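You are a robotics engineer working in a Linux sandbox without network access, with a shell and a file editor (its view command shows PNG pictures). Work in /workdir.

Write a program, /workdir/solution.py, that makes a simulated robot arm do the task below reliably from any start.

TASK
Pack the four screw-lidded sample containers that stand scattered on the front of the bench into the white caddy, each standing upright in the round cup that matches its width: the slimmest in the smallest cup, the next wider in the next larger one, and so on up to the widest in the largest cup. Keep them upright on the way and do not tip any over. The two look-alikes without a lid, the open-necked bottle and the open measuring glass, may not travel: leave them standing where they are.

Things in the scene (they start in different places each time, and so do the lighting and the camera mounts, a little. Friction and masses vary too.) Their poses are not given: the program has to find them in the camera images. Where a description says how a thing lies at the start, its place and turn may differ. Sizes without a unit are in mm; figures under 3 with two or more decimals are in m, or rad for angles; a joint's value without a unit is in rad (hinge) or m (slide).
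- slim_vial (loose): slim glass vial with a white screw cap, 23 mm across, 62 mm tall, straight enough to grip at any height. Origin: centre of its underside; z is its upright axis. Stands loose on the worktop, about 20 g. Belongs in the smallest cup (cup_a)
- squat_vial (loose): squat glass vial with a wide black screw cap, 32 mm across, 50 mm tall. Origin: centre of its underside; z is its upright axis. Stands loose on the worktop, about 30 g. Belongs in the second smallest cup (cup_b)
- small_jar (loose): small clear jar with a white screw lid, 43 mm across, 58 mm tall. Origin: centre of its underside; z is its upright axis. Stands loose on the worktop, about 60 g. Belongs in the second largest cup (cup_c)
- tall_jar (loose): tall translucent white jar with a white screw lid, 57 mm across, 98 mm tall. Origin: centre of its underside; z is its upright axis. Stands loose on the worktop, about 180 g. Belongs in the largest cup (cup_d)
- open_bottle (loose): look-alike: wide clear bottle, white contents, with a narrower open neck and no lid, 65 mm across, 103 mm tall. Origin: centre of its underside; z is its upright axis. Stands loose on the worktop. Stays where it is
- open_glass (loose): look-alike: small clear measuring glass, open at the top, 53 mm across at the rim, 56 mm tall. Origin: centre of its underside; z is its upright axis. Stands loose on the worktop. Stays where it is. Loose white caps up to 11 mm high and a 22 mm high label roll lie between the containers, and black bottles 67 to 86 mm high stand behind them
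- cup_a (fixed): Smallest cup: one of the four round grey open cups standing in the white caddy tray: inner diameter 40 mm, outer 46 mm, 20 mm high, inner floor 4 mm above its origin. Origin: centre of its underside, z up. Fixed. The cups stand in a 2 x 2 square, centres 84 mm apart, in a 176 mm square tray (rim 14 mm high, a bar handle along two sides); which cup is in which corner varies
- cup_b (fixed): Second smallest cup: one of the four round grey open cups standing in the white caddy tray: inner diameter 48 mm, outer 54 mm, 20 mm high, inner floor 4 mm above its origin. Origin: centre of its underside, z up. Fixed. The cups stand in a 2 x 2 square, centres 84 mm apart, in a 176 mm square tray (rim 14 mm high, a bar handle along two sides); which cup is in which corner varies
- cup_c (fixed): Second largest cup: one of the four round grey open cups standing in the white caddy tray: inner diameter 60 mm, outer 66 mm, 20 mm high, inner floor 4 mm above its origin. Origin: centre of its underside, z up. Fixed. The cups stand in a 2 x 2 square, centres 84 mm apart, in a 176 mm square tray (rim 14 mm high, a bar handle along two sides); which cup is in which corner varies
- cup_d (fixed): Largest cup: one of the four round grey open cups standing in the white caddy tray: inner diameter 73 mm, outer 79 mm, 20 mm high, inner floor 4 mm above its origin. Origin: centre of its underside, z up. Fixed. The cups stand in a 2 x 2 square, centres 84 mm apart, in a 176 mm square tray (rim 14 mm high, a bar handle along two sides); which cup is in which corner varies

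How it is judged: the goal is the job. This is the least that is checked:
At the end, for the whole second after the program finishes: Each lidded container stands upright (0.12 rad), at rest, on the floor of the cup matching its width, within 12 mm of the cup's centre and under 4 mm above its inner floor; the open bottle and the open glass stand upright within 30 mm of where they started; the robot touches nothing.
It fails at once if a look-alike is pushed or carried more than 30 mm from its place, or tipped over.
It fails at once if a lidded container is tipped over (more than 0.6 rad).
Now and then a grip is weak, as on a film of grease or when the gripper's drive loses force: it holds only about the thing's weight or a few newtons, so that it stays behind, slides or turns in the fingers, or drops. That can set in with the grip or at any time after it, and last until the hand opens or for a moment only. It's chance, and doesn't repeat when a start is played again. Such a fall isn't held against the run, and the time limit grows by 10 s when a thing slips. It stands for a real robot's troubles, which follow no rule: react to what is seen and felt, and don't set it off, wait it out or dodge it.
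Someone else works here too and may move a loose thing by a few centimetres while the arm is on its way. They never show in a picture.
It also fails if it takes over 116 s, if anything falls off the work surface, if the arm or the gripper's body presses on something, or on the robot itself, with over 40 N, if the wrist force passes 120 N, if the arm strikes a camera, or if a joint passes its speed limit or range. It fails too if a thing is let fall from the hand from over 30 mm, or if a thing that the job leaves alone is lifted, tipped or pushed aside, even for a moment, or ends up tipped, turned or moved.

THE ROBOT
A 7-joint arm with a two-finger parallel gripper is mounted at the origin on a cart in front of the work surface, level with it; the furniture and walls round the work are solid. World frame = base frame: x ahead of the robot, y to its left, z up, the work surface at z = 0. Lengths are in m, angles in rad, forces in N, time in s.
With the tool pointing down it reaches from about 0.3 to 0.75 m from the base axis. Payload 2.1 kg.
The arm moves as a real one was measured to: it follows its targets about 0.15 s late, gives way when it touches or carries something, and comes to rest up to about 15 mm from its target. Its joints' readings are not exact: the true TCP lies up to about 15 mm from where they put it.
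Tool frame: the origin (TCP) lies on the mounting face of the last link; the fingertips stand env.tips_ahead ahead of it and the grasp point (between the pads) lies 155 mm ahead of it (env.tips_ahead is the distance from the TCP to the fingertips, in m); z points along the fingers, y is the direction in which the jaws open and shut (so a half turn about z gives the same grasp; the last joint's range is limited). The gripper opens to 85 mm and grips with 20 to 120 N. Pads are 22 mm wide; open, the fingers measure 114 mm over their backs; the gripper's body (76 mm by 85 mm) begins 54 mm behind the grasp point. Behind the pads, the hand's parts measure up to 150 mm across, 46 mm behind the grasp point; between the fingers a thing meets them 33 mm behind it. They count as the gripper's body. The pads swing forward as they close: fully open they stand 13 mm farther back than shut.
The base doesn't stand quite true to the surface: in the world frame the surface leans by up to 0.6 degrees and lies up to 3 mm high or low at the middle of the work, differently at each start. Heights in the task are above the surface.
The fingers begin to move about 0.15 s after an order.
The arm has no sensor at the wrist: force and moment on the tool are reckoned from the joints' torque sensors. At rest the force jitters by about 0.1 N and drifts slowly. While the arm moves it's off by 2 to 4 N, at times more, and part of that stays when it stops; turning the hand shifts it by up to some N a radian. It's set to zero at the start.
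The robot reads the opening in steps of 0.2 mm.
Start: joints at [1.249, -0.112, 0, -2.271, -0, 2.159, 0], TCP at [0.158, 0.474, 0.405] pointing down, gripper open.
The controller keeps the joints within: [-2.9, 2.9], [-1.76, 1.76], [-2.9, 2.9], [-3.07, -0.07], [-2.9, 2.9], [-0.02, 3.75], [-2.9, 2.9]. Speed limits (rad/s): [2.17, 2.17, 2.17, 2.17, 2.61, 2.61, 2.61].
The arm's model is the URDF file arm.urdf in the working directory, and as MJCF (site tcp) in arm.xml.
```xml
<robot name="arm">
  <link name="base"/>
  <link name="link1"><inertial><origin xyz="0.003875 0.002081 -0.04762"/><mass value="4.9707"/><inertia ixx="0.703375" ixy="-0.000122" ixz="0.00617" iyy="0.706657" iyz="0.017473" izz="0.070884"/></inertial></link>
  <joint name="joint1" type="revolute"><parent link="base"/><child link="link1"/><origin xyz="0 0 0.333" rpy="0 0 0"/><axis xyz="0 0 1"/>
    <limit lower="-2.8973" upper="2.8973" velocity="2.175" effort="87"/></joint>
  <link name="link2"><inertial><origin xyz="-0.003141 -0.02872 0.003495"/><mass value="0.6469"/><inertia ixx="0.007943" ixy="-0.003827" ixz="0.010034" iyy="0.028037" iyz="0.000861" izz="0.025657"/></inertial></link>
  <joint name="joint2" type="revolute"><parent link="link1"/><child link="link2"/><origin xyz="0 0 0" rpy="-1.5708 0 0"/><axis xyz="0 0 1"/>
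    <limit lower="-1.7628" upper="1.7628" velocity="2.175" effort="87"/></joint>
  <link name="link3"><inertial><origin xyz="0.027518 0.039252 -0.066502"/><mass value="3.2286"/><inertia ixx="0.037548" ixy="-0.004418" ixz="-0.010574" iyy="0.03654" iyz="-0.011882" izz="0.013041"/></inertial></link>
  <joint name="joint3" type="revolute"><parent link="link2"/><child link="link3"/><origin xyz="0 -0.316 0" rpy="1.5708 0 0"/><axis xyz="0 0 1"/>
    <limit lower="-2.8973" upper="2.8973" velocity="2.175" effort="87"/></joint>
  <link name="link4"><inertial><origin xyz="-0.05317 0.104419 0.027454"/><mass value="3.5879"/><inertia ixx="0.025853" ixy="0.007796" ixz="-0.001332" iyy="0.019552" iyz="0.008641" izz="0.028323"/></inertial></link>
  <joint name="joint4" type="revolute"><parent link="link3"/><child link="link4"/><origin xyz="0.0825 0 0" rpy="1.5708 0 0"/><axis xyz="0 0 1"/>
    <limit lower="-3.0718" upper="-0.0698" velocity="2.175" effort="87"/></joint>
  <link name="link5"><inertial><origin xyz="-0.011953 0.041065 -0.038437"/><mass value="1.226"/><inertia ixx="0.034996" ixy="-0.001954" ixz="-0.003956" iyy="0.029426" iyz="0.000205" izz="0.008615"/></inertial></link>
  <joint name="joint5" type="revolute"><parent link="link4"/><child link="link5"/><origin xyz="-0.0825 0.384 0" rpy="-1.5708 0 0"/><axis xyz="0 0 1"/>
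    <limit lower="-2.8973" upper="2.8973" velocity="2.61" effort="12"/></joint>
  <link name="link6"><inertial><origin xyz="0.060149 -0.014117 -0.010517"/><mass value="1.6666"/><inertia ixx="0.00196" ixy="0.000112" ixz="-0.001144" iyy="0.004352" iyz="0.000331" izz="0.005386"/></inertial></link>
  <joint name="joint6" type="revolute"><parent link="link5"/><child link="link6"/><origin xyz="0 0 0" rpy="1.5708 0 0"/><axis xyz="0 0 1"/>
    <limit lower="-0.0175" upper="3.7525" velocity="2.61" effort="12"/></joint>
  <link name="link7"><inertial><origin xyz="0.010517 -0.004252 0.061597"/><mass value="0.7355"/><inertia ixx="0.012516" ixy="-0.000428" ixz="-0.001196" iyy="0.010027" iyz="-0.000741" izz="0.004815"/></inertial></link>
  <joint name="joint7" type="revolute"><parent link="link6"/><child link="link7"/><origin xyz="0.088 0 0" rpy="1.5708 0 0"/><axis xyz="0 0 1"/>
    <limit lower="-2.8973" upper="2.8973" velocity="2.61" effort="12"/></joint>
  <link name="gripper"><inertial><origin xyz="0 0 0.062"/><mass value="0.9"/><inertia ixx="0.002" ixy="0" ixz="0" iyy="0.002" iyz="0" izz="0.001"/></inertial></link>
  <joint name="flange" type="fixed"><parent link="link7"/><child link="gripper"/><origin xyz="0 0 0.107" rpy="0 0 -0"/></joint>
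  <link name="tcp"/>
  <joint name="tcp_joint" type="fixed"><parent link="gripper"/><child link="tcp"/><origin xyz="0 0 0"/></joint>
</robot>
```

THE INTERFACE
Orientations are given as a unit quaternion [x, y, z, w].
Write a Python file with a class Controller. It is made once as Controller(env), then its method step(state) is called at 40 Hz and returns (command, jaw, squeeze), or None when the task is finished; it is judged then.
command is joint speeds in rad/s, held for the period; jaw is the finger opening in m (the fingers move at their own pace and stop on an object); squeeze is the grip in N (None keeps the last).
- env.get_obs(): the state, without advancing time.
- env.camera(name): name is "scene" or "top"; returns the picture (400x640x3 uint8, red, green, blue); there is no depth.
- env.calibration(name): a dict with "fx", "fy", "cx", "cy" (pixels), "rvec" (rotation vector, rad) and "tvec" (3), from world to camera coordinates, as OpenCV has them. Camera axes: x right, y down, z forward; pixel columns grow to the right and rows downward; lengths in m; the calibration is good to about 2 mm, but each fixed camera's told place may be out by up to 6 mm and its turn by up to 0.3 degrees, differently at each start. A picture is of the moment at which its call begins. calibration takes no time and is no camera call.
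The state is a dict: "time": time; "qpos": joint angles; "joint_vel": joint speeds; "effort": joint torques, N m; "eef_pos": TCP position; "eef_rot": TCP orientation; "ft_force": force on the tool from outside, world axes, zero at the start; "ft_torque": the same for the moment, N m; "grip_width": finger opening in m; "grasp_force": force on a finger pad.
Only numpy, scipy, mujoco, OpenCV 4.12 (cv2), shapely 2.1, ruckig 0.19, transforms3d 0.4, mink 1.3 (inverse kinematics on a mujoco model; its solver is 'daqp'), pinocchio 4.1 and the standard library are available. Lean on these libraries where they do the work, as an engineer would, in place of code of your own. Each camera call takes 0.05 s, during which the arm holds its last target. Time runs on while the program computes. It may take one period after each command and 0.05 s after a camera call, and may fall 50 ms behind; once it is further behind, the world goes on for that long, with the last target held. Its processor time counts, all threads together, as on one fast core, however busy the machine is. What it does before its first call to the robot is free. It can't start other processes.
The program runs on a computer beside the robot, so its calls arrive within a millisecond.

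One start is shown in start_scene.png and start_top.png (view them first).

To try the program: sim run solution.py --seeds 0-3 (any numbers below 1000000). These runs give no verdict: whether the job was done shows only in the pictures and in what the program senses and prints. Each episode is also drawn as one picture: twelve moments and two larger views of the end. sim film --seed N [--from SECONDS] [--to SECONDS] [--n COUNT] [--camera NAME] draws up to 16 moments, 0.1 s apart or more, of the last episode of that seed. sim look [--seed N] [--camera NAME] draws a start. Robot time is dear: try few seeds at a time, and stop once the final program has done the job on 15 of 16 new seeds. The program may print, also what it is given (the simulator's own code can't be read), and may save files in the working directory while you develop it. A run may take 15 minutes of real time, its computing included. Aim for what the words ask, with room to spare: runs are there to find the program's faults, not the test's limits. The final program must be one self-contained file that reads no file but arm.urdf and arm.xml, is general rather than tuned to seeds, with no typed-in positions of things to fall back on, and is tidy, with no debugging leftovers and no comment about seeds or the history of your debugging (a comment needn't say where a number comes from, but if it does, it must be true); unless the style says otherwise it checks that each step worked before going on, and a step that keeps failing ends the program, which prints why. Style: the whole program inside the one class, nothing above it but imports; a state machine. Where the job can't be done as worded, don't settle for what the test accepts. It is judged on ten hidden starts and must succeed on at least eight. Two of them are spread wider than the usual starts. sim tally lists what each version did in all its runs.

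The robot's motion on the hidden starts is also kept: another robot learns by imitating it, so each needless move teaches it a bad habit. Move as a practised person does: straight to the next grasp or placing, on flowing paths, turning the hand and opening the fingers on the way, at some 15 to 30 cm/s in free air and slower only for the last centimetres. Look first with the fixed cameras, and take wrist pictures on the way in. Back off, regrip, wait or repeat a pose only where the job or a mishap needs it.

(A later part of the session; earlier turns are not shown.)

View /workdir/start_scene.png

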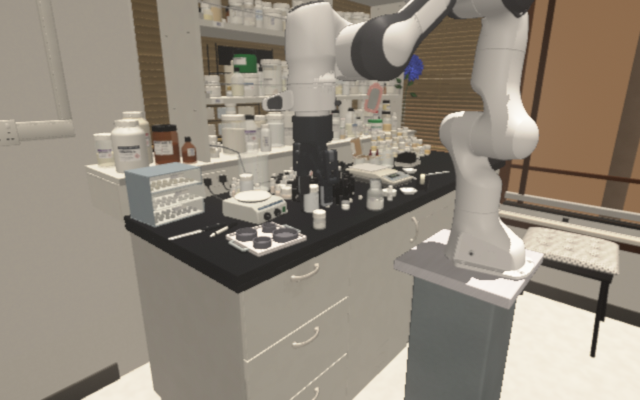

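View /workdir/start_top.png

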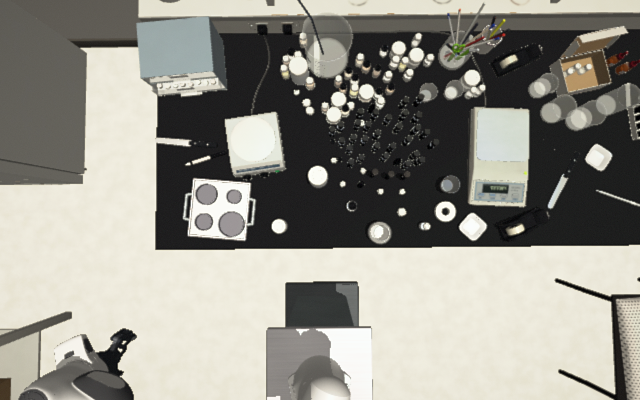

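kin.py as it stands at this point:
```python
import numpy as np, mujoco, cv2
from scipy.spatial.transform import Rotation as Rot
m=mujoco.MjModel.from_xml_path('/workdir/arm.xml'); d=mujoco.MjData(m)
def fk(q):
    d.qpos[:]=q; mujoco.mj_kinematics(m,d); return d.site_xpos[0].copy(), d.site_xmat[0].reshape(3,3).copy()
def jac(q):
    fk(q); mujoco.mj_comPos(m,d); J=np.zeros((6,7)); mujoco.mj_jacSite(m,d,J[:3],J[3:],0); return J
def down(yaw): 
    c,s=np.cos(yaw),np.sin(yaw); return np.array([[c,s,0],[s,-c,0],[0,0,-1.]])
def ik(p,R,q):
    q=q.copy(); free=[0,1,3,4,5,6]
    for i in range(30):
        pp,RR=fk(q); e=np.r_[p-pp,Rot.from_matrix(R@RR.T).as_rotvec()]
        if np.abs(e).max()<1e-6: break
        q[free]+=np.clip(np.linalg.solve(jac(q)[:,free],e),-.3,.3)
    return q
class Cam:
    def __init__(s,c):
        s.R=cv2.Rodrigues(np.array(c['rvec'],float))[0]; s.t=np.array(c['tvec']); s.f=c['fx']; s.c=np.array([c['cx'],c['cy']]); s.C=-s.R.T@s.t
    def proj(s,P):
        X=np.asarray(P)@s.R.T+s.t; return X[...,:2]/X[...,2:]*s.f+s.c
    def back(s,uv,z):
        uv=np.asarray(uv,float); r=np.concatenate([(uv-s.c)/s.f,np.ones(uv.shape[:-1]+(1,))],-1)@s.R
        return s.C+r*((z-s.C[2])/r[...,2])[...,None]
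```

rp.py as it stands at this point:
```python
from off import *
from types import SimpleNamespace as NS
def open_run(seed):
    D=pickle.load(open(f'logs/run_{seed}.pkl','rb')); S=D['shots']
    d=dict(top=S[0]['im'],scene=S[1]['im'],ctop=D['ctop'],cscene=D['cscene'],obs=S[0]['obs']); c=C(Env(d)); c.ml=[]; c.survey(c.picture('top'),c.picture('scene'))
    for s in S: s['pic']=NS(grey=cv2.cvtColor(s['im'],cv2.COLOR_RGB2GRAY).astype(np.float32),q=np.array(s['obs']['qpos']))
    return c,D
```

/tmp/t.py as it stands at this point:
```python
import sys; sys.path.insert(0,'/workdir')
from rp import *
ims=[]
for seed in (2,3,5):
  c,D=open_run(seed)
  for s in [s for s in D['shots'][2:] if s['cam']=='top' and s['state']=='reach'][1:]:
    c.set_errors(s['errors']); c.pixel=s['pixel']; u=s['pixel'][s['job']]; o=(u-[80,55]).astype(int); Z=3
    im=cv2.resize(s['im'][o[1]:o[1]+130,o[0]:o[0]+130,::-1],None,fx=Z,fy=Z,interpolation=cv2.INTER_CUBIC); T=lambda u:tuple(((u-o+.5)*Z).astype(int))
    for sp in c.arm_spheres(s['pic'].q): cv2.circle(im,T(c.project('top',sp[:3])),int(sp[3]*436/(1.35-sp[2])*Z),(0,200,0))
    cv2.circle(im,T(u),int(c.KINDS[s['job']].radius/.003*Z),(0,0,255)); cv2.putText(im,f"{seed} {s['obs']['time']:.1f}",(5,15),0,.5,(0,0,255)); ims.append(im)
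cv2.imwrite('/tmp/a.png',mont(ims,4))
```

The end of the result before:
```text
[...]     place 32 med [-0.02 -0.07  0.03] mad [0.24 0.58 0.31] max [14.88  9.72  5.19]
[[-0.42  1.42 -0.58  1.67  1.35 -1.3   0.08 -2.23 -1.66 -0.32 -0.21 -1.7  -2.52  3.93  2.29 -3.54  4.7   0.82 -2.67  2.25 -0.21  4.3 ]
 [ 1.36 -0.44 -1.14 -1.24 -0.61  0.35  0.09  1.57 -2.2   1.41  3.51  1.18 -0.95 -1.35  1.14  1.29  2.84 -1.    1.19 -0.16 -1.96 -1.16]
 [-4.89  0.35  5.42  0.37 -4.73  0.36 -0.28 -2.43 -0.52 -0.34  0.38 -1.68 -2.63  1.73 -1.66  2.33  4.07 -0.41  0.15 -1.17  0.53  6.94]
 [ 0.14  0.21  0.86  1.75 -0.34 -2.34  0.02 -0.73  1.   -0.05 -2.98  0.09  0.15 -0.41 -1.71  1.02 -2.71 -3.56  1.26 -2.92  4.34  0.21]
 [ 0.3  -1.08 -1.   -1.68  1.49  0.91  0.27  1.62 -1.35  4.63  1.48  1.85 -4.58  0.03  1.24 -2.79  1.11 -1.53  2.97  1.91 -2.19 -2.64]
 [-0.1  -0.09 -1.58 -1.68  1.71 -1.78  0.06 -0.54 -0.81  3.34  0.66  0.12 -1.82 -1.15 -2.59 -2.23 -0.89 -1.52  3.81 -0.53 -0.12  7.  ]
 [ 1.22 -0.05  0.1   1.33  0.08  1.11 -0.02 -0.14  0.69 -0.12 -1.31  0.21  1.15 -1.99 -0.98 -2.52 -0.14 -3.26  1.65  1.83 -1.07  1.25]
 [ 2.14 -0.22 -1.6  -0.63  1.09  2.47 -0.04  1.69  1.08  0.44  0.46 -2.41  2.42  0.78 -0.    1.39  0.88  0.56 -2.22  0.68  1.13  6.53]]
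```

```bash
cd /workdir; (for s in $(seq 100 219); do p=$(sim look --seed $s --camera top | awk '{print $2}'); mv $p looks/top_$s.png;  p=$(sim look --seed $s --camera scene | awk '{print $2}'); mv $p looks/scene_$s.png; done); ls looks | wc -l
cat > fake.py <<'E'
# rough calibration for look pictures, by matching fixed features to a calibrated start
import cv2,numpy as np,pickle,glob
from kin import *
from scipy.optimize import least_squares
sift=cv2.SIFT_create(contrastThreshold=.015); bf=cv2.BFMatcher()
def feats(im,n):
    g=cv2.resize(cv2.cvtColor(im,cv2.COLOR_RGB2GRAY),None,fx=2,fy=2); m=np.zeros_like(g)
    if n=='top': m[140:500,280:]=1
    else: m[330:560,240:880]=1
    k,d=sift.detectAndCompute(g,m); return (np.array([p.pt for p in k])+.5)/2-.5-.125,d
refs=[pickle.load(open(f'data/start_{s}.pkl','rb')) for s in (1,3,7,10,16,18)]; F={n:[feats(r[n],n) for r in refs] for n in ('top','scene')}
for s in range(100,220):
    d={'obs':refs[0]['obs']}
    for n in ('top','scene'):
        im=cv2.imread(f'looks/{n}_{s}.png')[...,::-1].copy(); d[n]=im; p,de=feats(im,n); P=[];U=[]
        for r,(pr,dr) in zip(refs,F[n]):
            mm=[a for a,b in bf.knnMatch(dr,de,k=2) if a.distance<.75*b.distance]; cam=Cam(r['c'+n])
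            if mm: X=cam.back(pr[[a.queryIdx for a in mm]],.03); ok=(X[:,0]>.4)&(X[:,0]<1.)&(np.abs(X[:,1])<.9); P.append(X[ok]); U.append(p[[a.trainIdx for a in mm]][ok])
        P=np.vstack(P);U=np.vstack(U); c0=refs[0]['c'+n]; K=np.array([[c0['fx'],0,c0['cx']],[0,c0['fy'],c0['cy']],[0,0,1]]); Cm=np.mean([Cam(r['c'+n]).C for r in refs],0)
        def cal(x): R=cv2.Rodrigues(x[:3])[0]; return dict(c0,rvec=x[:3],tvec=-R@x[3:])
        x=np.r_[c0['rvec'],Cm]
        for fs in (10,1): x=least_squares(lambda x:np.r_[(Cam(cal(x)).proj(P)-U).ravel(),(x[3:]-Cm)*60],x,loss='cauchy',f_scale=fs).x
        d['c'+n]=cal(x)
    pickle.dump(d,open(f'data/start_{s}.pkl','wb'))
E
python fake.py; python off.py 100 220 | grep tall | cut -c1-190
```

```bash
cd /workdir; cat > /tmp/t.py <<'E'
import sys; sys.path.insert(0,'/workdir')
from rp import *
ims=[]
for seed in range(8):
  c,D=open_run(seed); s=[s for s in D['shots'] if s['cam']=='top' and s['state']=='reach'][-1]; o=(c.tray_pixel-[45,40]).astype(int)
  ims.append(cv2.resize(s['im'][o[1]:o[1]+80,o[0]:o[0]+80,::-1],None,fx=6,fy=6,interpolation=cv2.INTER_CUBIC))
for seed in range(8):
  c,D=open_run(seed); s=[s for s in D['shots'] if s['cam']=='scene' and s['state']=='carry'][seed%4]; c.set_errors(s['errors']); o=(c.project('scene',c.tool(s['pic'].q+c.errors[:7],.18)[0])-[40,40]).astype(int)
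  ims.append(cv2.resize(s['im'][o[1]:o[1]+80,o[0]:o[0]+80,::-1],None,fx=6,fy=6,interpolation=cv2.INTER_CUBIC))
cv2.imwrite('/tmp/c.png',mont(ims,4))
E
python /tmp/t.py
```

View /tmp/c.png

```text
288
100 [] 0.26 tall_ja 0.06 0.18 | small_j 0.06 0.26 | label_r 0.09 0.26 | open_bo 0.19 0.21 | open_gl 0.16 0.81 | squat_v 0.13 0.55 | slim_vi 0.12 0.21
101 [] 0.22 tall_ja 0.05 0.19 | small_j 0.05 0.25 | label_r 0.08 0.23 | open_bo 0.17 0.32 | open_gl 0.13 0.79 | squat_v 0.40 0.56 | slim_vi 0.11 0.19
102 [] 0.22 tall_ja 0.05 0.19 | small_j 0.06 0.29 | label_r 0.08 0.24 | open_bo 0.20 0.30 | open_gl 0.14 0.74 | squat_v 0.12 0.56 | slim_vi 0.11 0.18
103 [] 0.21 tall_ja 0.05 0.18 | small_j 0.06 0.26 | label_r 0.07 0.25 | open_bo 0.14 0.31 | open_gl 0.14 0.80 | squat_v 0.12 0.53 | slim_vi 0.09 0.17
104 [] 0.21 tall_ja 0.07 0.19 | small_j 0.05 0.21 | label_r 0.07 0.25 | open_bo 0.16 0.28 | open_gl 0.12 0.77 | squat_v 0.11 0.53 | slim_vi 0.08 0.18
105 [] 0.21 tall_ja 0.05 0.17 | small_j 0.05 0.25 | label_r 0.08 0.25 | open_bo 0.10 0.13 | open_gl 0.15 0.79 | squat_v 0.15 0.59 | slim_vi 0.10 0.20
106 [] 0.21 tall_ja 0.10 0.19 | small_j 0.07 0.29 | label_r 0.07 0.24 | open_bo 0.10 0.27 | open_gl 0.15 0.77 | squat_v 0.37 0.60 | slim_vi 0.14 0.17
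107 [] 0.22 tall_ja 0.05 0.17 | small_j 0.07 0.13 | label_r 0.08 0.20 | open_bo 0.09 0.38 | open_gl 0.12 0.79 | squat_v 0.16 0.55 | slim_vi 0.09 0.18
108 [] 0.21 tall_ja 0.04 0.19 | small_j 0.06 0.20 | label_r 0.08 0.27 | open_bo 0.18 0.53 | open_gl 0.14 0.24 | squat_v 0.11 0.54 | slim_vi 0.12 0.20
109 [] 0.21 tall_ja 0.04 0.17 | small_j 0.06 0.24 | label_r 0.08 0.22 | open_bo 0.10 0.33 | open_gl 0.12 0.76 | squat_v 0.10 0.56 | slim_vi 0.11 0.19
110 [] 0.21 tall_ja 0.05 0.17 | small_j 0.07 0.27 | label_r 0.07 0.26 | open_bo 0.13 0.31 | open_gl 0.14 0.71 | squat_v 0.17 0.56 | slim_vi 0.12 0.15
111 [] 0.21 tall_ja 0.05 0.16 | small_j 0.08 0.22 | label_r 0.08 0.25 | open_bo 0.13 0.32 | open_gl 0.14 0.72 | squat_v 0.26 0.58 | slim_vi 0.14 0.17
112 [] 0.2 tall_ja 0.04 0.16 | small_j 0.07 0.16 | label_r 0.08 0.23 | open_bo 0.12 0.41 | open_gl 0.11 0.75 | squat_v 0.38 0.56 | slim_vi 0.12 0.18
113 [] 0.2 tall_ja 0.04 0.18 | small_j 0.05 0.24 | label_r 0.09 0.25 | open_bo 0.18 0.32 | open_gl 0.14 0.77 | squat_v 0.21 0.57 | slim_vi 0.13 0.20
114 [] 0.2 tall_ja 0.05 0.15 | small_j 0.04 0.31 | label_r 0.07 0.20 | open_bo 0.08 0.31 | open_gl 0.13 0.79 | squat_v 0.12 0.54 | slim_vi 0.09 0.17
115 [] 0.2 tall_ja 0.05 0.17 | small_j 0.06 0.31 | label_r 0.07 0.22 | open_bo 0.13 0.20 | open_gl 0.13 0.60 | squat_v 0.23 0.56 | slim_vi 0.11 0.18
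116 [] 0.19 tall_ja 0.05 0.16 | small_j 0.07 0.30 | label_r 0.09 0.20 | open_bo 0.08 0.18 | open_gl 0.11 0.77 | squat_v 0.18 0.58 | slim_vi 0.09 0.19
117 [] 0.2 tall_ja 0.04 0.18 | small_j 0.06 0.26 | label_r 0.07 0.23 | open_bo 0.10 0.23 | open_gl 0.14 0.76 | squat_v 0.15 0.56 | slim_vi 0.12 0.19
118 [] 0.2 tall_ja 0.05 0.18 | small_j 0.07 0.23 | label_r 0.08 0.23 | open_bo 0.14 0.44 | open_gl 0.15 0.79 | squat_v 0.24 0.58 | slim_vi 0.09 0.20
119 [] 0.2 tall_ja 0.06 0.19 | small_j 0.07 0.20 | label_r 0.07 0.24 | open_bo 0.17 0.19 | open_gl 0.13 0.13 | squat_v 0.20 0.56 | slim_vi 0.09 0.17
120 [] 0.2 tall_ja 0.05 0.18 | small_j 0.07 0.32 | label_r 0.07 0.22 | open_bo 0.08 0.32 | open_gl 0.14 0.76 | squat_v 0.26 0.55 | slim_vi 0.13 0.18
121 [] 0.2 tall_ja 0.06 0.19 | small_j 0.08 0.26 | label_r 0.07 0.24 | open_bo 0.18 0.19 | open_gl 0.14 0.19 | squat_v 0.19 0.57 | slim_vi 0.11 0.20
122 ['squat_vial'] 0.19 tall_ja 0.05 0.18 | small_j 0.09 0.20 | label_r 0.09 0.23 | open_bo 0.21 0.23 | open_gl 0.15 0.16 | squat_v 0.58 0.61 | slim_vi 0.09 0.20
123 [] 0.19 tall_ja 0.04 0.18 | small_j 0.06 0.27 | label_r 0.09 0.30 | open_bo 0.18 0.30 | open_gl 0.15 0.77 | squat_v 0.27 0.57 | slim_vi 0.09 0.17
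124 [] 0.2 tall_ja 0.04 0.18 | small_j 0.05 0.24 | label_r 0.08 0.23 | open_bo 0.16 0.32 | open_gl 0.14 0.78 | squat_v 0.16 0.58 | slim_vi 0.11 0.18
125 [] 0.2 tall_ja 0.05 0.17 | small_j 0.07 0.24 | label_r 0.10 0.23 | open_bo 0.10 0.43 | open_gl 0.16 0.65 | squat_v 0.17 0.58 | slim_vi 0.11 0.18
126 [] 0.2 tall_ja 0.04 0.18 | small_j 0.05 0.23 | label_r 0.07 0.22 | open_bo 0.15 0.34 | open_gl 0.12 0.81 | squat_v 0.11 0.58 | slim_vi 0.13 0.17
127 [] 0.2 tall_ja 0.06 0.18 | small_j 0.06 0.24 | label_r 0.09 0.24 | open_bo 0.17 0.19 | open_gl 0.11 0.58 | squat_v 0.15 0.56 | slim_vi 0.06 0.19
128 [] 0.2 tall_ja 0.05 0.19 | small_j 0.06 0.25 | label_r 0.08 0.24 | open_bo 0.24 0.32 | open_gl 0.15 0.76 | squat_v 0.26 0.56 | slim_vi 0.12 0.17
129 [] 0.21 tall_ja 0.05 0.19 | small_j 0.06 0.26 | label_r 0.08 0.23 | open_bo 0.17 0.40 | open_gl 0.15 0.77 | squat_v 0.22 0.56 | slim_vi 0.13 0.20
130 [] 0.21 tall_ja 0.05 0.16 | small_j 0.05 0.25 | label_r 0.07 0.25 | open_bo 0.14 0.21 | open_gl 0.18 0.76 | squat_v 0.22 0.50 | slim_vi 0.10 0.20
131 [] 0.22 tall_ja 0.05 0.18 | small_j 0.06 0.28 | label_r 0.09 0.25 | open_bo 0.15 0.19 | open_gl 0.15 0.17 | squat_v 0.12 0.62 | slim_vi 0.08 0.20
132 [] 0.23 tall_ja 0.06 0.17 | small_j 0.05 0.29 | label_r 0.07 0.22 | open_bo 0.09 0.38 | open_gl 0.16 0.78 | squat_v 0.23 0.58 | slim_vi 0.13 0.17
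133 [] 0.23 tall_ja 0.04 0.18 | small_j 0.06 0.26 | label_r 0.08 0.27 | open_bo 0.13 0.31 | open_gl 0.15 0.78 | squat_v 0.22 0.56 | slim_vi 0.07 0.20
134 [] 0.23 tall_ja 0.04 0.18 | small_j 0.06 0.26 | label_r 0.07 0.24 | open_bo 0.13 0.37 | open_gl 0.16 0.72 | squat_v 0.32 0.55 | slim_vi 0.11 0.18
135 [] 0.23 tall_ja 0.05 0.19 | small_j 0.05 0.29 | label_r 0.08 0.25 | open_bo 0.12 0.23 | open_gl 0.16 0.76 | squat_v 0.22 0.60 | slim_vi 0.07 0.15
136 [] 0.22 tall_ja 0.05 0.19 | small_j 0.06 0.23 | label_r 0.08 0.24 | open_bo 0.18 0.60 | open_gl 0.16 0.80 | squat_v 0.34 0.57 | slim_vi 0.10 0.19
137 [] 0.23 tall_ja 0.05 0.18 | small_j 0.06 0.23 | label_r 0.07 0.22 | open_bo 0.15 0.18 | open_gl 0.14 0.78 | squat_v 0.22 0.57 | slim_vi 0.09 0.20
138 [] 0.23 tall_ja 0.05 0.18 | small_j 0.06 0.22 | label_r 0.09 0.24 | open_bo 0.26 0.29 | open_gl 0.16 0.18 | squat_v 0.21 0.57 | slim_vi 0.14 0.20
139 [] 0.23 tall_ja 0.05 0.18 | small_j 0.06 0.24 | label_r 0.06 0.27 | open_bo 0.20 0.23 | open_gl 0.15 0.16 | squat_v 0.14 0.59 | slim_vi 0.09 0.17
140 [] 0.23 tall_ja 0.05 0.17 | small_j 0.06 0.23 | label_r 0.08 0.22 | open_bo 0.13 0.20 | open_gl 0.16 0.79 | squat_v 0.44 0.56 | slim_vi 0.10 0.18
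141 [] 0.23 tall_ja 0.06 0.19 | small_j 0.05 0.29 | label_r 0.07 0.23 | open_bo 0.12 0.53 | open_gl 0.15 0.77 | squat_v 0.13 0.56 | slim_vi 0.09 0.19
142 [] 0.22 tall_ja 0.05 0.20 | small_j 0.06 0.18 | label_r 0.08 0.23 | open_bo 0.15 0.44 | open_gl 0.14 0.79 | squat_v 0.18 0.55 | slim_vi 0.14 0.20
143 [] 0.22 tall_ja 0.05 0.18 | small_j 0.06 0.23 | label_r 0.09 0.24 | open_bo 0.16 0.19 | open_gl 0.15 0.76 | squat_v 0.16 0.59 | slim_vi 0.16 0.18
144 [] 0.22 tall_ja 0.06 0.17 | small_j 0.06 0.24 | label_r 0.09 0.21 | open_bo 0.11 0.43 | open_gl 0.15 0.80 | squat_v 0.35 0.57 | slim_vi 0.10 0.19
145 [] 0.23 tall_ja 0.05 0.18 | small_j 0.06 0.26 | label_r 0.08 0.22 | open_bo 0.18 0.45 | open_gl 0.13 0.30 | squat_v 0.13 0.56 | slim_vi 0.09 0.21
146 [] 0.24 tall_ja 0.05 0.18 | small_j 0.07 0.30 | label_r 0.10 0.23 | open_bo 0.19 0.49 | open_gl 0.20 0.61 | squat_v 0.29 0.59 | slim_vi 0.13 0.23
147 [] 0.23 tall_ja 0.05 0.18 | small_j 0.06 0.24 | label_r 0.08 0.25 | open_bo 0.13 0.44 | open_gl 0.16 0.74 | squat_v 0.39 0.57 | slim_vi 0.11 0.21
148 [] 0.22 tall_ja 0.05 0.18 | small_j 0.07 0.25 | label_r 0.07 0.23 | open_bo 0.19 0.20 | open_gl 0.14 0.27 | squat_v 0.19 0.55 | slim_vi 0.10 0.18
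149 [] 0.21 tall_ja 0.04 0.18 | small_j 0.05 0.24 | label_r 0.08 0.23 | open_bo 0.18 0.45 | open_gl 0.13 0.77 | squat_v 0.32 0.55 | slim_vi 0.12 0.16
150 [] 0.21 tall_ja 0.05 0.17 | small_j 0.07 0.29 | label_r 0.07 0.22 | open_bo 0.14 0.40 | open_gl 0.14 0.77 | squat_v 0.27 0.58 | slim_vi 0.11 0.17
151 [] 0.22 tall_ja 0.09 0.17 | small_j 0.10 0.24 | label_r 0.09 0.26 | open_bo 0.12 0.33 | open_gl 0.23 0.78 | squat_v 0.13 0.57 | slim_vi 0.15 0.19
152 [] 0.23 tall_ja 0.04 0.18 | small_j 0.05 0.24 | label_r 0.08 0.24 | open_bo 0.15 0.20 | open_gl 0.15 0.73 | squat_v 0.19 0.57 | slim_vi 0.09 0.18
153 [] 0.23 tall_ja 0.05 0.18 | small_j 0.06 0.27 | label_r 0.09 0.24 | open_bo 0.17 0.33 | open_gl 0.16 0.79 | squat_v 0.20 0.57 | slim_vi 0.08 0.18
154 [] 0.23 tall_ja 0.08 0.16 | small_j 0.06 0.30 | label_r 0.08 0.23 | open_bo 0.09 0.45 | open_gl 0.20 0.74 | squat_v 0.22 0.57 | slim_vi 0.09 0.18
155 [] 0.21 tall_ja 0.05 0.17 | small_j 0.06 0.26 | label_r 0.09 0.23 | open_bo 0.10 0.55 | open_gl 0.18 0.30 | squat_v 0.34 0.59 | slim_vi 0.14 0.20
156 [] 0.22 tall_ja 0.04 0.16 | small_j 0.07 0.30 | label_r 0.09 0.22 | open_bo 0.09 0.30 | open_gl 0.16 0.74 | squat_v 0.14 0.56 | slim_vi 0.11 0.18
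157 [] 0.22 tall_ja 0.05 0.18 | small_j 0.06 0.29 | label_r 0.07 0.24 | open_bo 0.14 0.17 | open_gl 0.12 0.13 | squat_v 0.11 0.56 | slim_vi 0.10 0.18
158 [] 0.22 tall_ja 0.05 0.18 | small_j 0.07 0.23 | label_r 0.09 0.23 | open_bo 0.19 0.54 | open_gl 0.15 0.73 | squat_v 0.13 0.57 | slim_vi 0.12 0.20
159 [] 0.23 tall_ja 0.05 0.18 | small_j 0.07 0.23 | label_r 0.08 0.24 | open_bo 0.11 0.46 | open_gl 0.12 0.77 | squat_v 0.15 0.58 | slim_vi 0.12 0.19
160 [] 0.22 tall_ja 0.05 0.18 | small_j 0.05 0.28 | label_r 0.10 0.22 | open_bo 0.16 0.41 | open_gl 0.13 0.79 | squat_v 0.25 0.58 | slim_vi 0.13 0.20
161 [] 0.21 tall_ja 0.06 0.18 | small_j 0.07 0.24 | label_r 0.07 0.23 | open_bo 0.15 0.30 | open_gl 0.13 0.77 | squat_v 0.21 0.58 | slim_vi 0.09 0.19
162 [] 0.22 tall_ja 0.05 0.16 | small_j 0.05 0.25 | label_r 0.08 0.23 | open_bo 0.14 0.33 | open_gl 0.15 0.77 | squat_v 0.15 0.55 | slim_vi 0.09 0.18
163 [] 0.22 tall_ja 0.07 0.16 | small_j 0.05 0.26 | label_r 0.08 0.24 | open_bo 0.09 0.29 | open_gl 0.14 0.67 | squat_v 0.12 0.55 | slim_vi 0.10 0.20
164 [] 0.23 tall_ja 0.06 0.19 | small_j 0.05 0.24 | label_r 0.09 0.24 | open_bo 0.13 0.19 | open_gl 0.15 0.78 | squat_v 0.13 0.58 | slim_vi 0.12 0.18
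165 [] 0.23 tall_ja 0.05 0.18 | small_j 0.07 0.22 | label_r 0.08 0.22 | open_bo 0.14 0.31 | open_gl 0.13 0.80 | squat_v 0.10 0.57 | slim_vi 0.09 0.17
166 ['squat_vial'] 0.23 tall_ja 0.06 0.18 | small_j 0.05 0.26 | label_r 0.07 0.22 | open_bo 0.19 0.43 | open_gl 0.15 0.78 | squat_v 0.56 0.56 | slim_vi 0.11 0.21
167 [] 0.22 tall_ja 0.04 0.17 | small_j 0.05 0.25 | label_r 0.08 0.22 | open_bo 0.13 0.42 | open_gl 0.14 0.76 | squat_v 0.22 0.54 | slim_vi 0.12 0.19
168 [] 0.22 tall_ja 0.04 0.18 | small_j 0.05 0.27 | label_r 0.08 0.26 | open_bo 0.16 0.23 | open_gl 0.16 0.78 | squat_v 0.14 0.58 | slim_vi 0.12 0.19
169 [] 0.22 tall_ja 0.05 0.16 | small_j 0.06 0.25 | label_r 0.07 0.21 | open_bo 0.13 0.34 | open_gl 0.12 0.80 | squat_v 0.22 0.58 | slim_vi 0.11 0.17
170 [] 0.22 tall_ja 0.05 0.18 | small_j 0.05 0.23 | label_r 0.07 0.24 | open_bo 0.21 0.44 | open_gl 0.16 0.78 | squat_v 0.25 0.57 | slim_vi 0.09 0.19
171 [] 0.22 tall_ja 0.06 0.17 | small_j 0.07 0.33 | label_r 0.11 0.21 | open_bo 0.10 0.42 | open_gl 0.20 0.80 | squat_v 0.17 0.59 | slim_vi 0.10 0.21
172 [] 0.22 tall_ja 0.07 0.17 | small_j 0.06 0.21 | label_r 0.09 0.24 | open_bo 0.14 0.20 | open_gl 0.16 0.79 | squat_v 0.20 0.55 | slim_vi 0.12 0.20
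173 [] 0.22 tall_ja 0.06 0.18 | small_j 0.08 0.21 | label_r 0.11 0.25 | open_bo 0.17 0.20 | open_gl 0.16 0.51 | squat_v 0.31 0.55 | slim_vi 0.14 0.19
174 [] 0.22 tall_ja 0.05 0.18 | small_j 0.06 0.28 | label_r 0.08 0.23 | open_bo 0.17 0.19 | open_gl 0.14 0.37 | squat_v 0.13 0.55 | slim_vi 0.12 0.19
175 [] 0.23 tall_ja 0.05 0.17 | small_j 0.06 0.23 | label_r 0.07 0.22 | open_bo 0.15 0.35 | open_gl 0.13 0.14 | squat_v 0.13 0.57 | slim_vi 0.09 0.15
176 [] 0.22 tall_ja 0.05 0.18 | small_j 0.05 0.25 | label_r 0.08 0.23 | open_bo 0.12 0.43 | open_gl 0.17 0.75 | squat_v 0.13 0.57 | slim_vi 0.10 0.18
177 [] 0.21 tall_ja 0.06 0.15 | small_j 0.07 0.25 | label_r 0.07 0.24 | open_bo 0.11 0.37 | open_gl 0.21 0.56 | squat_v 0.25 0.58 | slim_vi 0.09 0.20
178 [] 0.23 tall_ja 0.05 0.18 | small_j 0.06 0.21 | label_r 0.08 0.24 | open_bo 0.15 0.17 | open_gl 0.14 0.14 | squat_v 0.21 0.52 | slim_vi 0.09 0.20
179 [] 0.23 tall_ja 0.05 0.18 | small_j 0.05 0.31 | label_r 0.08 0.24 | open_bo 0.15 0.50 | open_gl 0.17 0.77 | squat_v 0.30 0.55 | slim_vi 0.11 0.17
180 [] 0.23 tall_ja 0.05 0.17 | small_j 0.06 0.25 | label_r 0.07 0.23 | open_bo 0.13 0.31 | open_gl 0.13 0.75 | squat_v 0.36 0.56 | slim_vi 0.11 0.17
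181 [] 0.24 tall_ja 0.04 0.17 | small_j 0.05 0.21 | label_r 0.07 0.24 | open_bo 0.14 0.19 | open_gl 0.16 0.79 | squat_v 0.22 0.56 | slim_vi 0.11 0.19
182 [] 0.22 tall_ja 0.07 0.18 | small_j 0.06 0.23 | label_r 0.07 0.23 | open_bo 0.16 0.40 | open_gl 0.12 0.73 | squat_v 0.19 0.54 | slim_vi 0.08 0.15
183 [] 0.22 tall_ja 0.08 0.18 | small_j 0.06 0.27 | label_r 0.08 0.23 | open_bo 0.10 0.11 | open_gl 0.14 0.82 | squat_v 0.14 0.57 | slim_vi 0.12 0.18
184 [] 0.22 tall_ja 0.06 0.17 | small_j 0.14 0.24 | label_r 0.08 0.24 | open_bo 0.13 0.25 | open_gl 0.14 0.77 | squat_v 0.27 0.59 | slim_vi 0.11 0.18
185 [] 0.22 tall_ja 0.05 0.18 | small_j 0.06 0.21 | label_r 0.10 0.24 | open_bo 0.19 0.43 | open_gl 0.17 0.81 | squat_v 0.19 0.56 | slim_vi 0.12 0.18
186 [] 0.23 tall_ja 0.06 0.20 | small_j 0.06 0.25 | label_r 0.09 0.22 | open_bo 0.19 0.43 | open_gl 0.15 0.79 | squat_v 0.19 0.56 | slim_vi 0.12 0.19
187 ['squat_vial'] 0.23 tall_ja 0.04 0.18 | small_j 0.05 0.23 | label_r 0.08 0.23 | open_bo 0.14 0.44 | open_gl 0.18 0.76 | squat_v 0.57 0.57 | slim_vi 0.12 0.19
188 [] 0.22 tall_ja 0.05 0.18 | small_j 0.05 0.25 | label_r 0.07 0.25 | open_bo 0.13 0.44 | open_gl 0.18 0.80 | squat_v 0.21 0.55 | slim_vi 0.11 0.19
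189 [] 0.22 tall_ja 0.04 0.19 | small_j 0.07 0.23 | label_r 0.07 0.24 | open_bo 0.18 0.39 | open_gl 0.14 0.75 | squat_v 0.13 0.55 | slim_vi 0.13 0.21
190 [] 0.22 tall_ja 0.05 0.15 | small_j 0.07 0.33 | label_r 0.07 0.22 | open_bo 0.11 0.39 | open_gl 0.16 0.51 | squat_v 0.14 0.53 | slim_vi 0.14 0.19
191 [] 0.22 tall_ja 0.05 0.18 | small_j 0.06 0.22 | label_r 0.07 0.22 | open_bo 0.09 0.30 | open_gl 0.11 0.66 | squat_v 0.18 0.59 | slim_vi 0.10 0.16
192 [] 0.22 tall_ja 0.06 0.20 | small_j 0.05 0.21 | label_r 0.07 0.23 | open_bo 0.15 0.36 | open_gl 0.12 0.78 | squat_v 0.30 0.59 | slim_vi 0.11 0.18
193 [] 0.22 tall_ja 0.05 0.17 | small_j 0.07 0.28 | label_r 0.10 0.23 | open_bo 0.16 0.47 | open_gl 0.18 0.80 | squat_v 0.18 0.56 | slim_vi 0.12 0.21
194 [] 0.23 tall_ja 0.04 0.18 | small_j 0.06 0.23 | label_r 0.08 0.23 | open_bo 0.21 0.30 | open_gl 0.12 0.20 | squat_v 0.14 0.58 | slim_vi 0.07 0.18
195 [] 0.23 tall_ja 0.05 0.19 | small_j 0.05 0.24 | label_r 0.07 0.23 | open_bo 0.14 0.45 | open_gl 0.12 0.74 | squat_v 0.21 0.55 | slim_vi 0.12 0.19
196 [] 0.22 tall_ja 0.05 0.16 | small_j 0.05 0.21 | label_r 0.09 0.22 | open_bo 0.14 0.21 | open_gl 0.14 0.17 | squat_v 0.14 0.58 | slim_vi 0.10 0.18
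197 [] 0.23 tall_ja 0.06 0.17 | small_j 0.07 0.31 | label_r 0.09 0.23 | open_bo 0.14 0.37 | open_gl 0.13 0.39 | squat_v 0.25 0.56 | slim_vi 0.13 0.20
198 [] 0.22 tall_ja 0.05 0.17 | small_j 0.05 0.22 | label_r 0.07 0.24 | open_bo 0.15 0.47 | open_gl 0.15 0.76 | squat_v 0.28 0.56 | slim_vi 0.08 0.16
199 [] 0.23 tall_ja 0.09 0.17 | small_j 0.08 0.32 | label_r 0.08 0.21 | open_bo 0.09 0.31 | open_gl 0.14 0.31 | squat_v 0.24 0.58 | slim_vi 0.09 0.18
200 [] 0.23 tall_ja 0.06 0.15 | small_j 0.05 0.32 | label_r 0.08 0.20 | open_bo 0.06 0.47 | open_gl 0.16 0.19 | squat_v 0.15 0.58 | slim_vi 0.10 0.19
201 [] 0.23 tall_ja 0.06 0.16 | small_j 0.05 0.25 | label_r 0.09 0.22 | open_bo 0.12 0.31 | open_gl 0.12 0.41 | squat_v 0.24 0.56 | slim_vi 0.12 0.20
202 [] 0.23 tall_ja 0.04 0.18 | small_j 0.07 0.24 | label_r 0.07 0.29 | open_bo 0.20 0.23 | open_gl 0.14 0.80 | squat_v 0.28 0.56 | slim_vi 0.12 0.20
203 [] 0.23 tall_ja 0.08 0.19 | small_j 0.05 0.31 | label_r 0.07 0.24 | open_bo 0.10 0.29 | open_gl 0.14 0.75 | squat_v 0.27 0.57 | slim_vi 0.10 0.21
204 [] 0.23 tall_ja 0.05 0.18 | small_j 0.07 0.22 | label_r 0.08 0.25 | open_bo 0.16 0.19 | open_gl 0.14 0.74 | squat_v 0.31 0.55 | slim_vi 0.09 0.17
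205 [] 0.23 tall_ja 0.07 0.16 | small_j 0.07 0.29 | label_r 0.08 0.23 | open_bo 0.10 0.47 | open_gl 0.18 0.74 | squat_v 0.20 0.58 | slim_vi 0.10 0.16
206 [] 0.23 tall_ja 0.05 0.18 | small_j 0.06 0.27 | label_r 0.09 0.24 | open_bo 0.17 0.33 | open_gl 0.16 0.79 | squat_v 0.14 0.59 | slim_vi 0.12 0.20
207 [] 0.24 tall_ja 0.05 0.19 | small_j 0.08 0.33 | label_r 0.09 0.24 | open_bo 0.15 0.56 | open_gl 0.18 0.37 | squat_v 0.44 0.60 | slim_vi 0.11 0.19
208 [] 0.23 tall_ja 0.04 0.19 | small_j 0.06 0.25 | label_r 0.07 0.23 | open_bo 0.10 0.47 | open_gl 0.12 0.74 | squat_v 0.10 0.56 | slim_vi 0.08 0.16
209 [] 0.23 tall_ja 0.04 0.18 | small_j 0.06 0.21 | label_r 0.09 0.23 | open_bo 0.21 0.28 | open_gl 0.17 0.75 | squat_v 0.14 0.54 | slim_vi 0.10 0.20
210 [] 0.21 tall_ja 0.04 0.18 | small_j 0.06 0.24 | label_r 0.07 0.23 | open_bo 0.07 0.33 | open_gl 0.13 0.78 | squat_v 0.13 0.56 | slim_vi 0.10 0.19
211 [] 0.22 tall_ja 0.05 0.13 | small_j 0.06 0.29 | label_r 0.08 0.27 | open_bo 0.11 0.27 | open_gl 0.13 0.73 | squat_v 0.15 0.56 | slim_vi 0.12 0.19
212 [] 0.23 tall_ja 0.07 0.18 | small_j 0.08 0.31 | label_r 0.10 0.27 | open_bo 0.21 0.33 | open_gl 0.18 0.80 | squat_v 0.16 0.59 | slim_vi 0.10 0.23
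213 [] 0.22 tall_ja 0.04 0.18 | small_j 0.08 0.23 | label_r 0.10 0.22 | open_bo 0.16 0.41 | open_gl 0.14 0.78 | squat_v 0.16 0.57 | slim_vi 0.12 0.21
214 [] 0.22 tall_ja 0.05 0.17 | small_j 0.08 0.21 | label_r 0.11 0.23 | open_bo 0.14 0.19 | open_gl 0.13 0.77 | squat_v 0.22 0.58 | slim_vi 0.13 0.21
215 [] 0.23 tall_ja 0.04 0.18 | small_j 0.05 0.27 | label_r 0.07 0.23 | open_bo 0.17 0.17 | open_gl 0.15 0.76 | squat_v 0.14 0.55 | slim_vi 0.11 0.19
216 [] 0.23 tall_ja 0.05 0.18 | small_j 0.06 0.26 | label_r 0.08 0.24 | open_bo 0.19 0.38 | open_gl 0.14 0.77 | squat_v 0.36 0.54 | slim_vi 0.14 0.17
217 [] 0.23 tall_ja 0.04 0.19 | small_j 0.07 0.24 | label_r 0.11 0.24 | open_bo 0.14 0.22 | open_gl 0.13 0.41 | squat_v 0.21 0.54 | slim_vi 0.13 0.19
218 [] 0.23 tall_ja 0.04 0.18 | small_j 0.05 0.29 | label_r 0.08 0.22 | open_bo 0.10 0.30 | open_gl 0.13 0.77 | squat_v 0.13 0.59 | slim_vi 0.09 0.19
219 [] 0.23 tall_ja 0.05 0.18 | small_j 0.06 0.22 | label_r 0.09 0.22 | open_bo 0.16 0.20 | open_gl 0.15 0.73 | squat_v 0.17 0.56 | slim_vi 0.11 0.21
```

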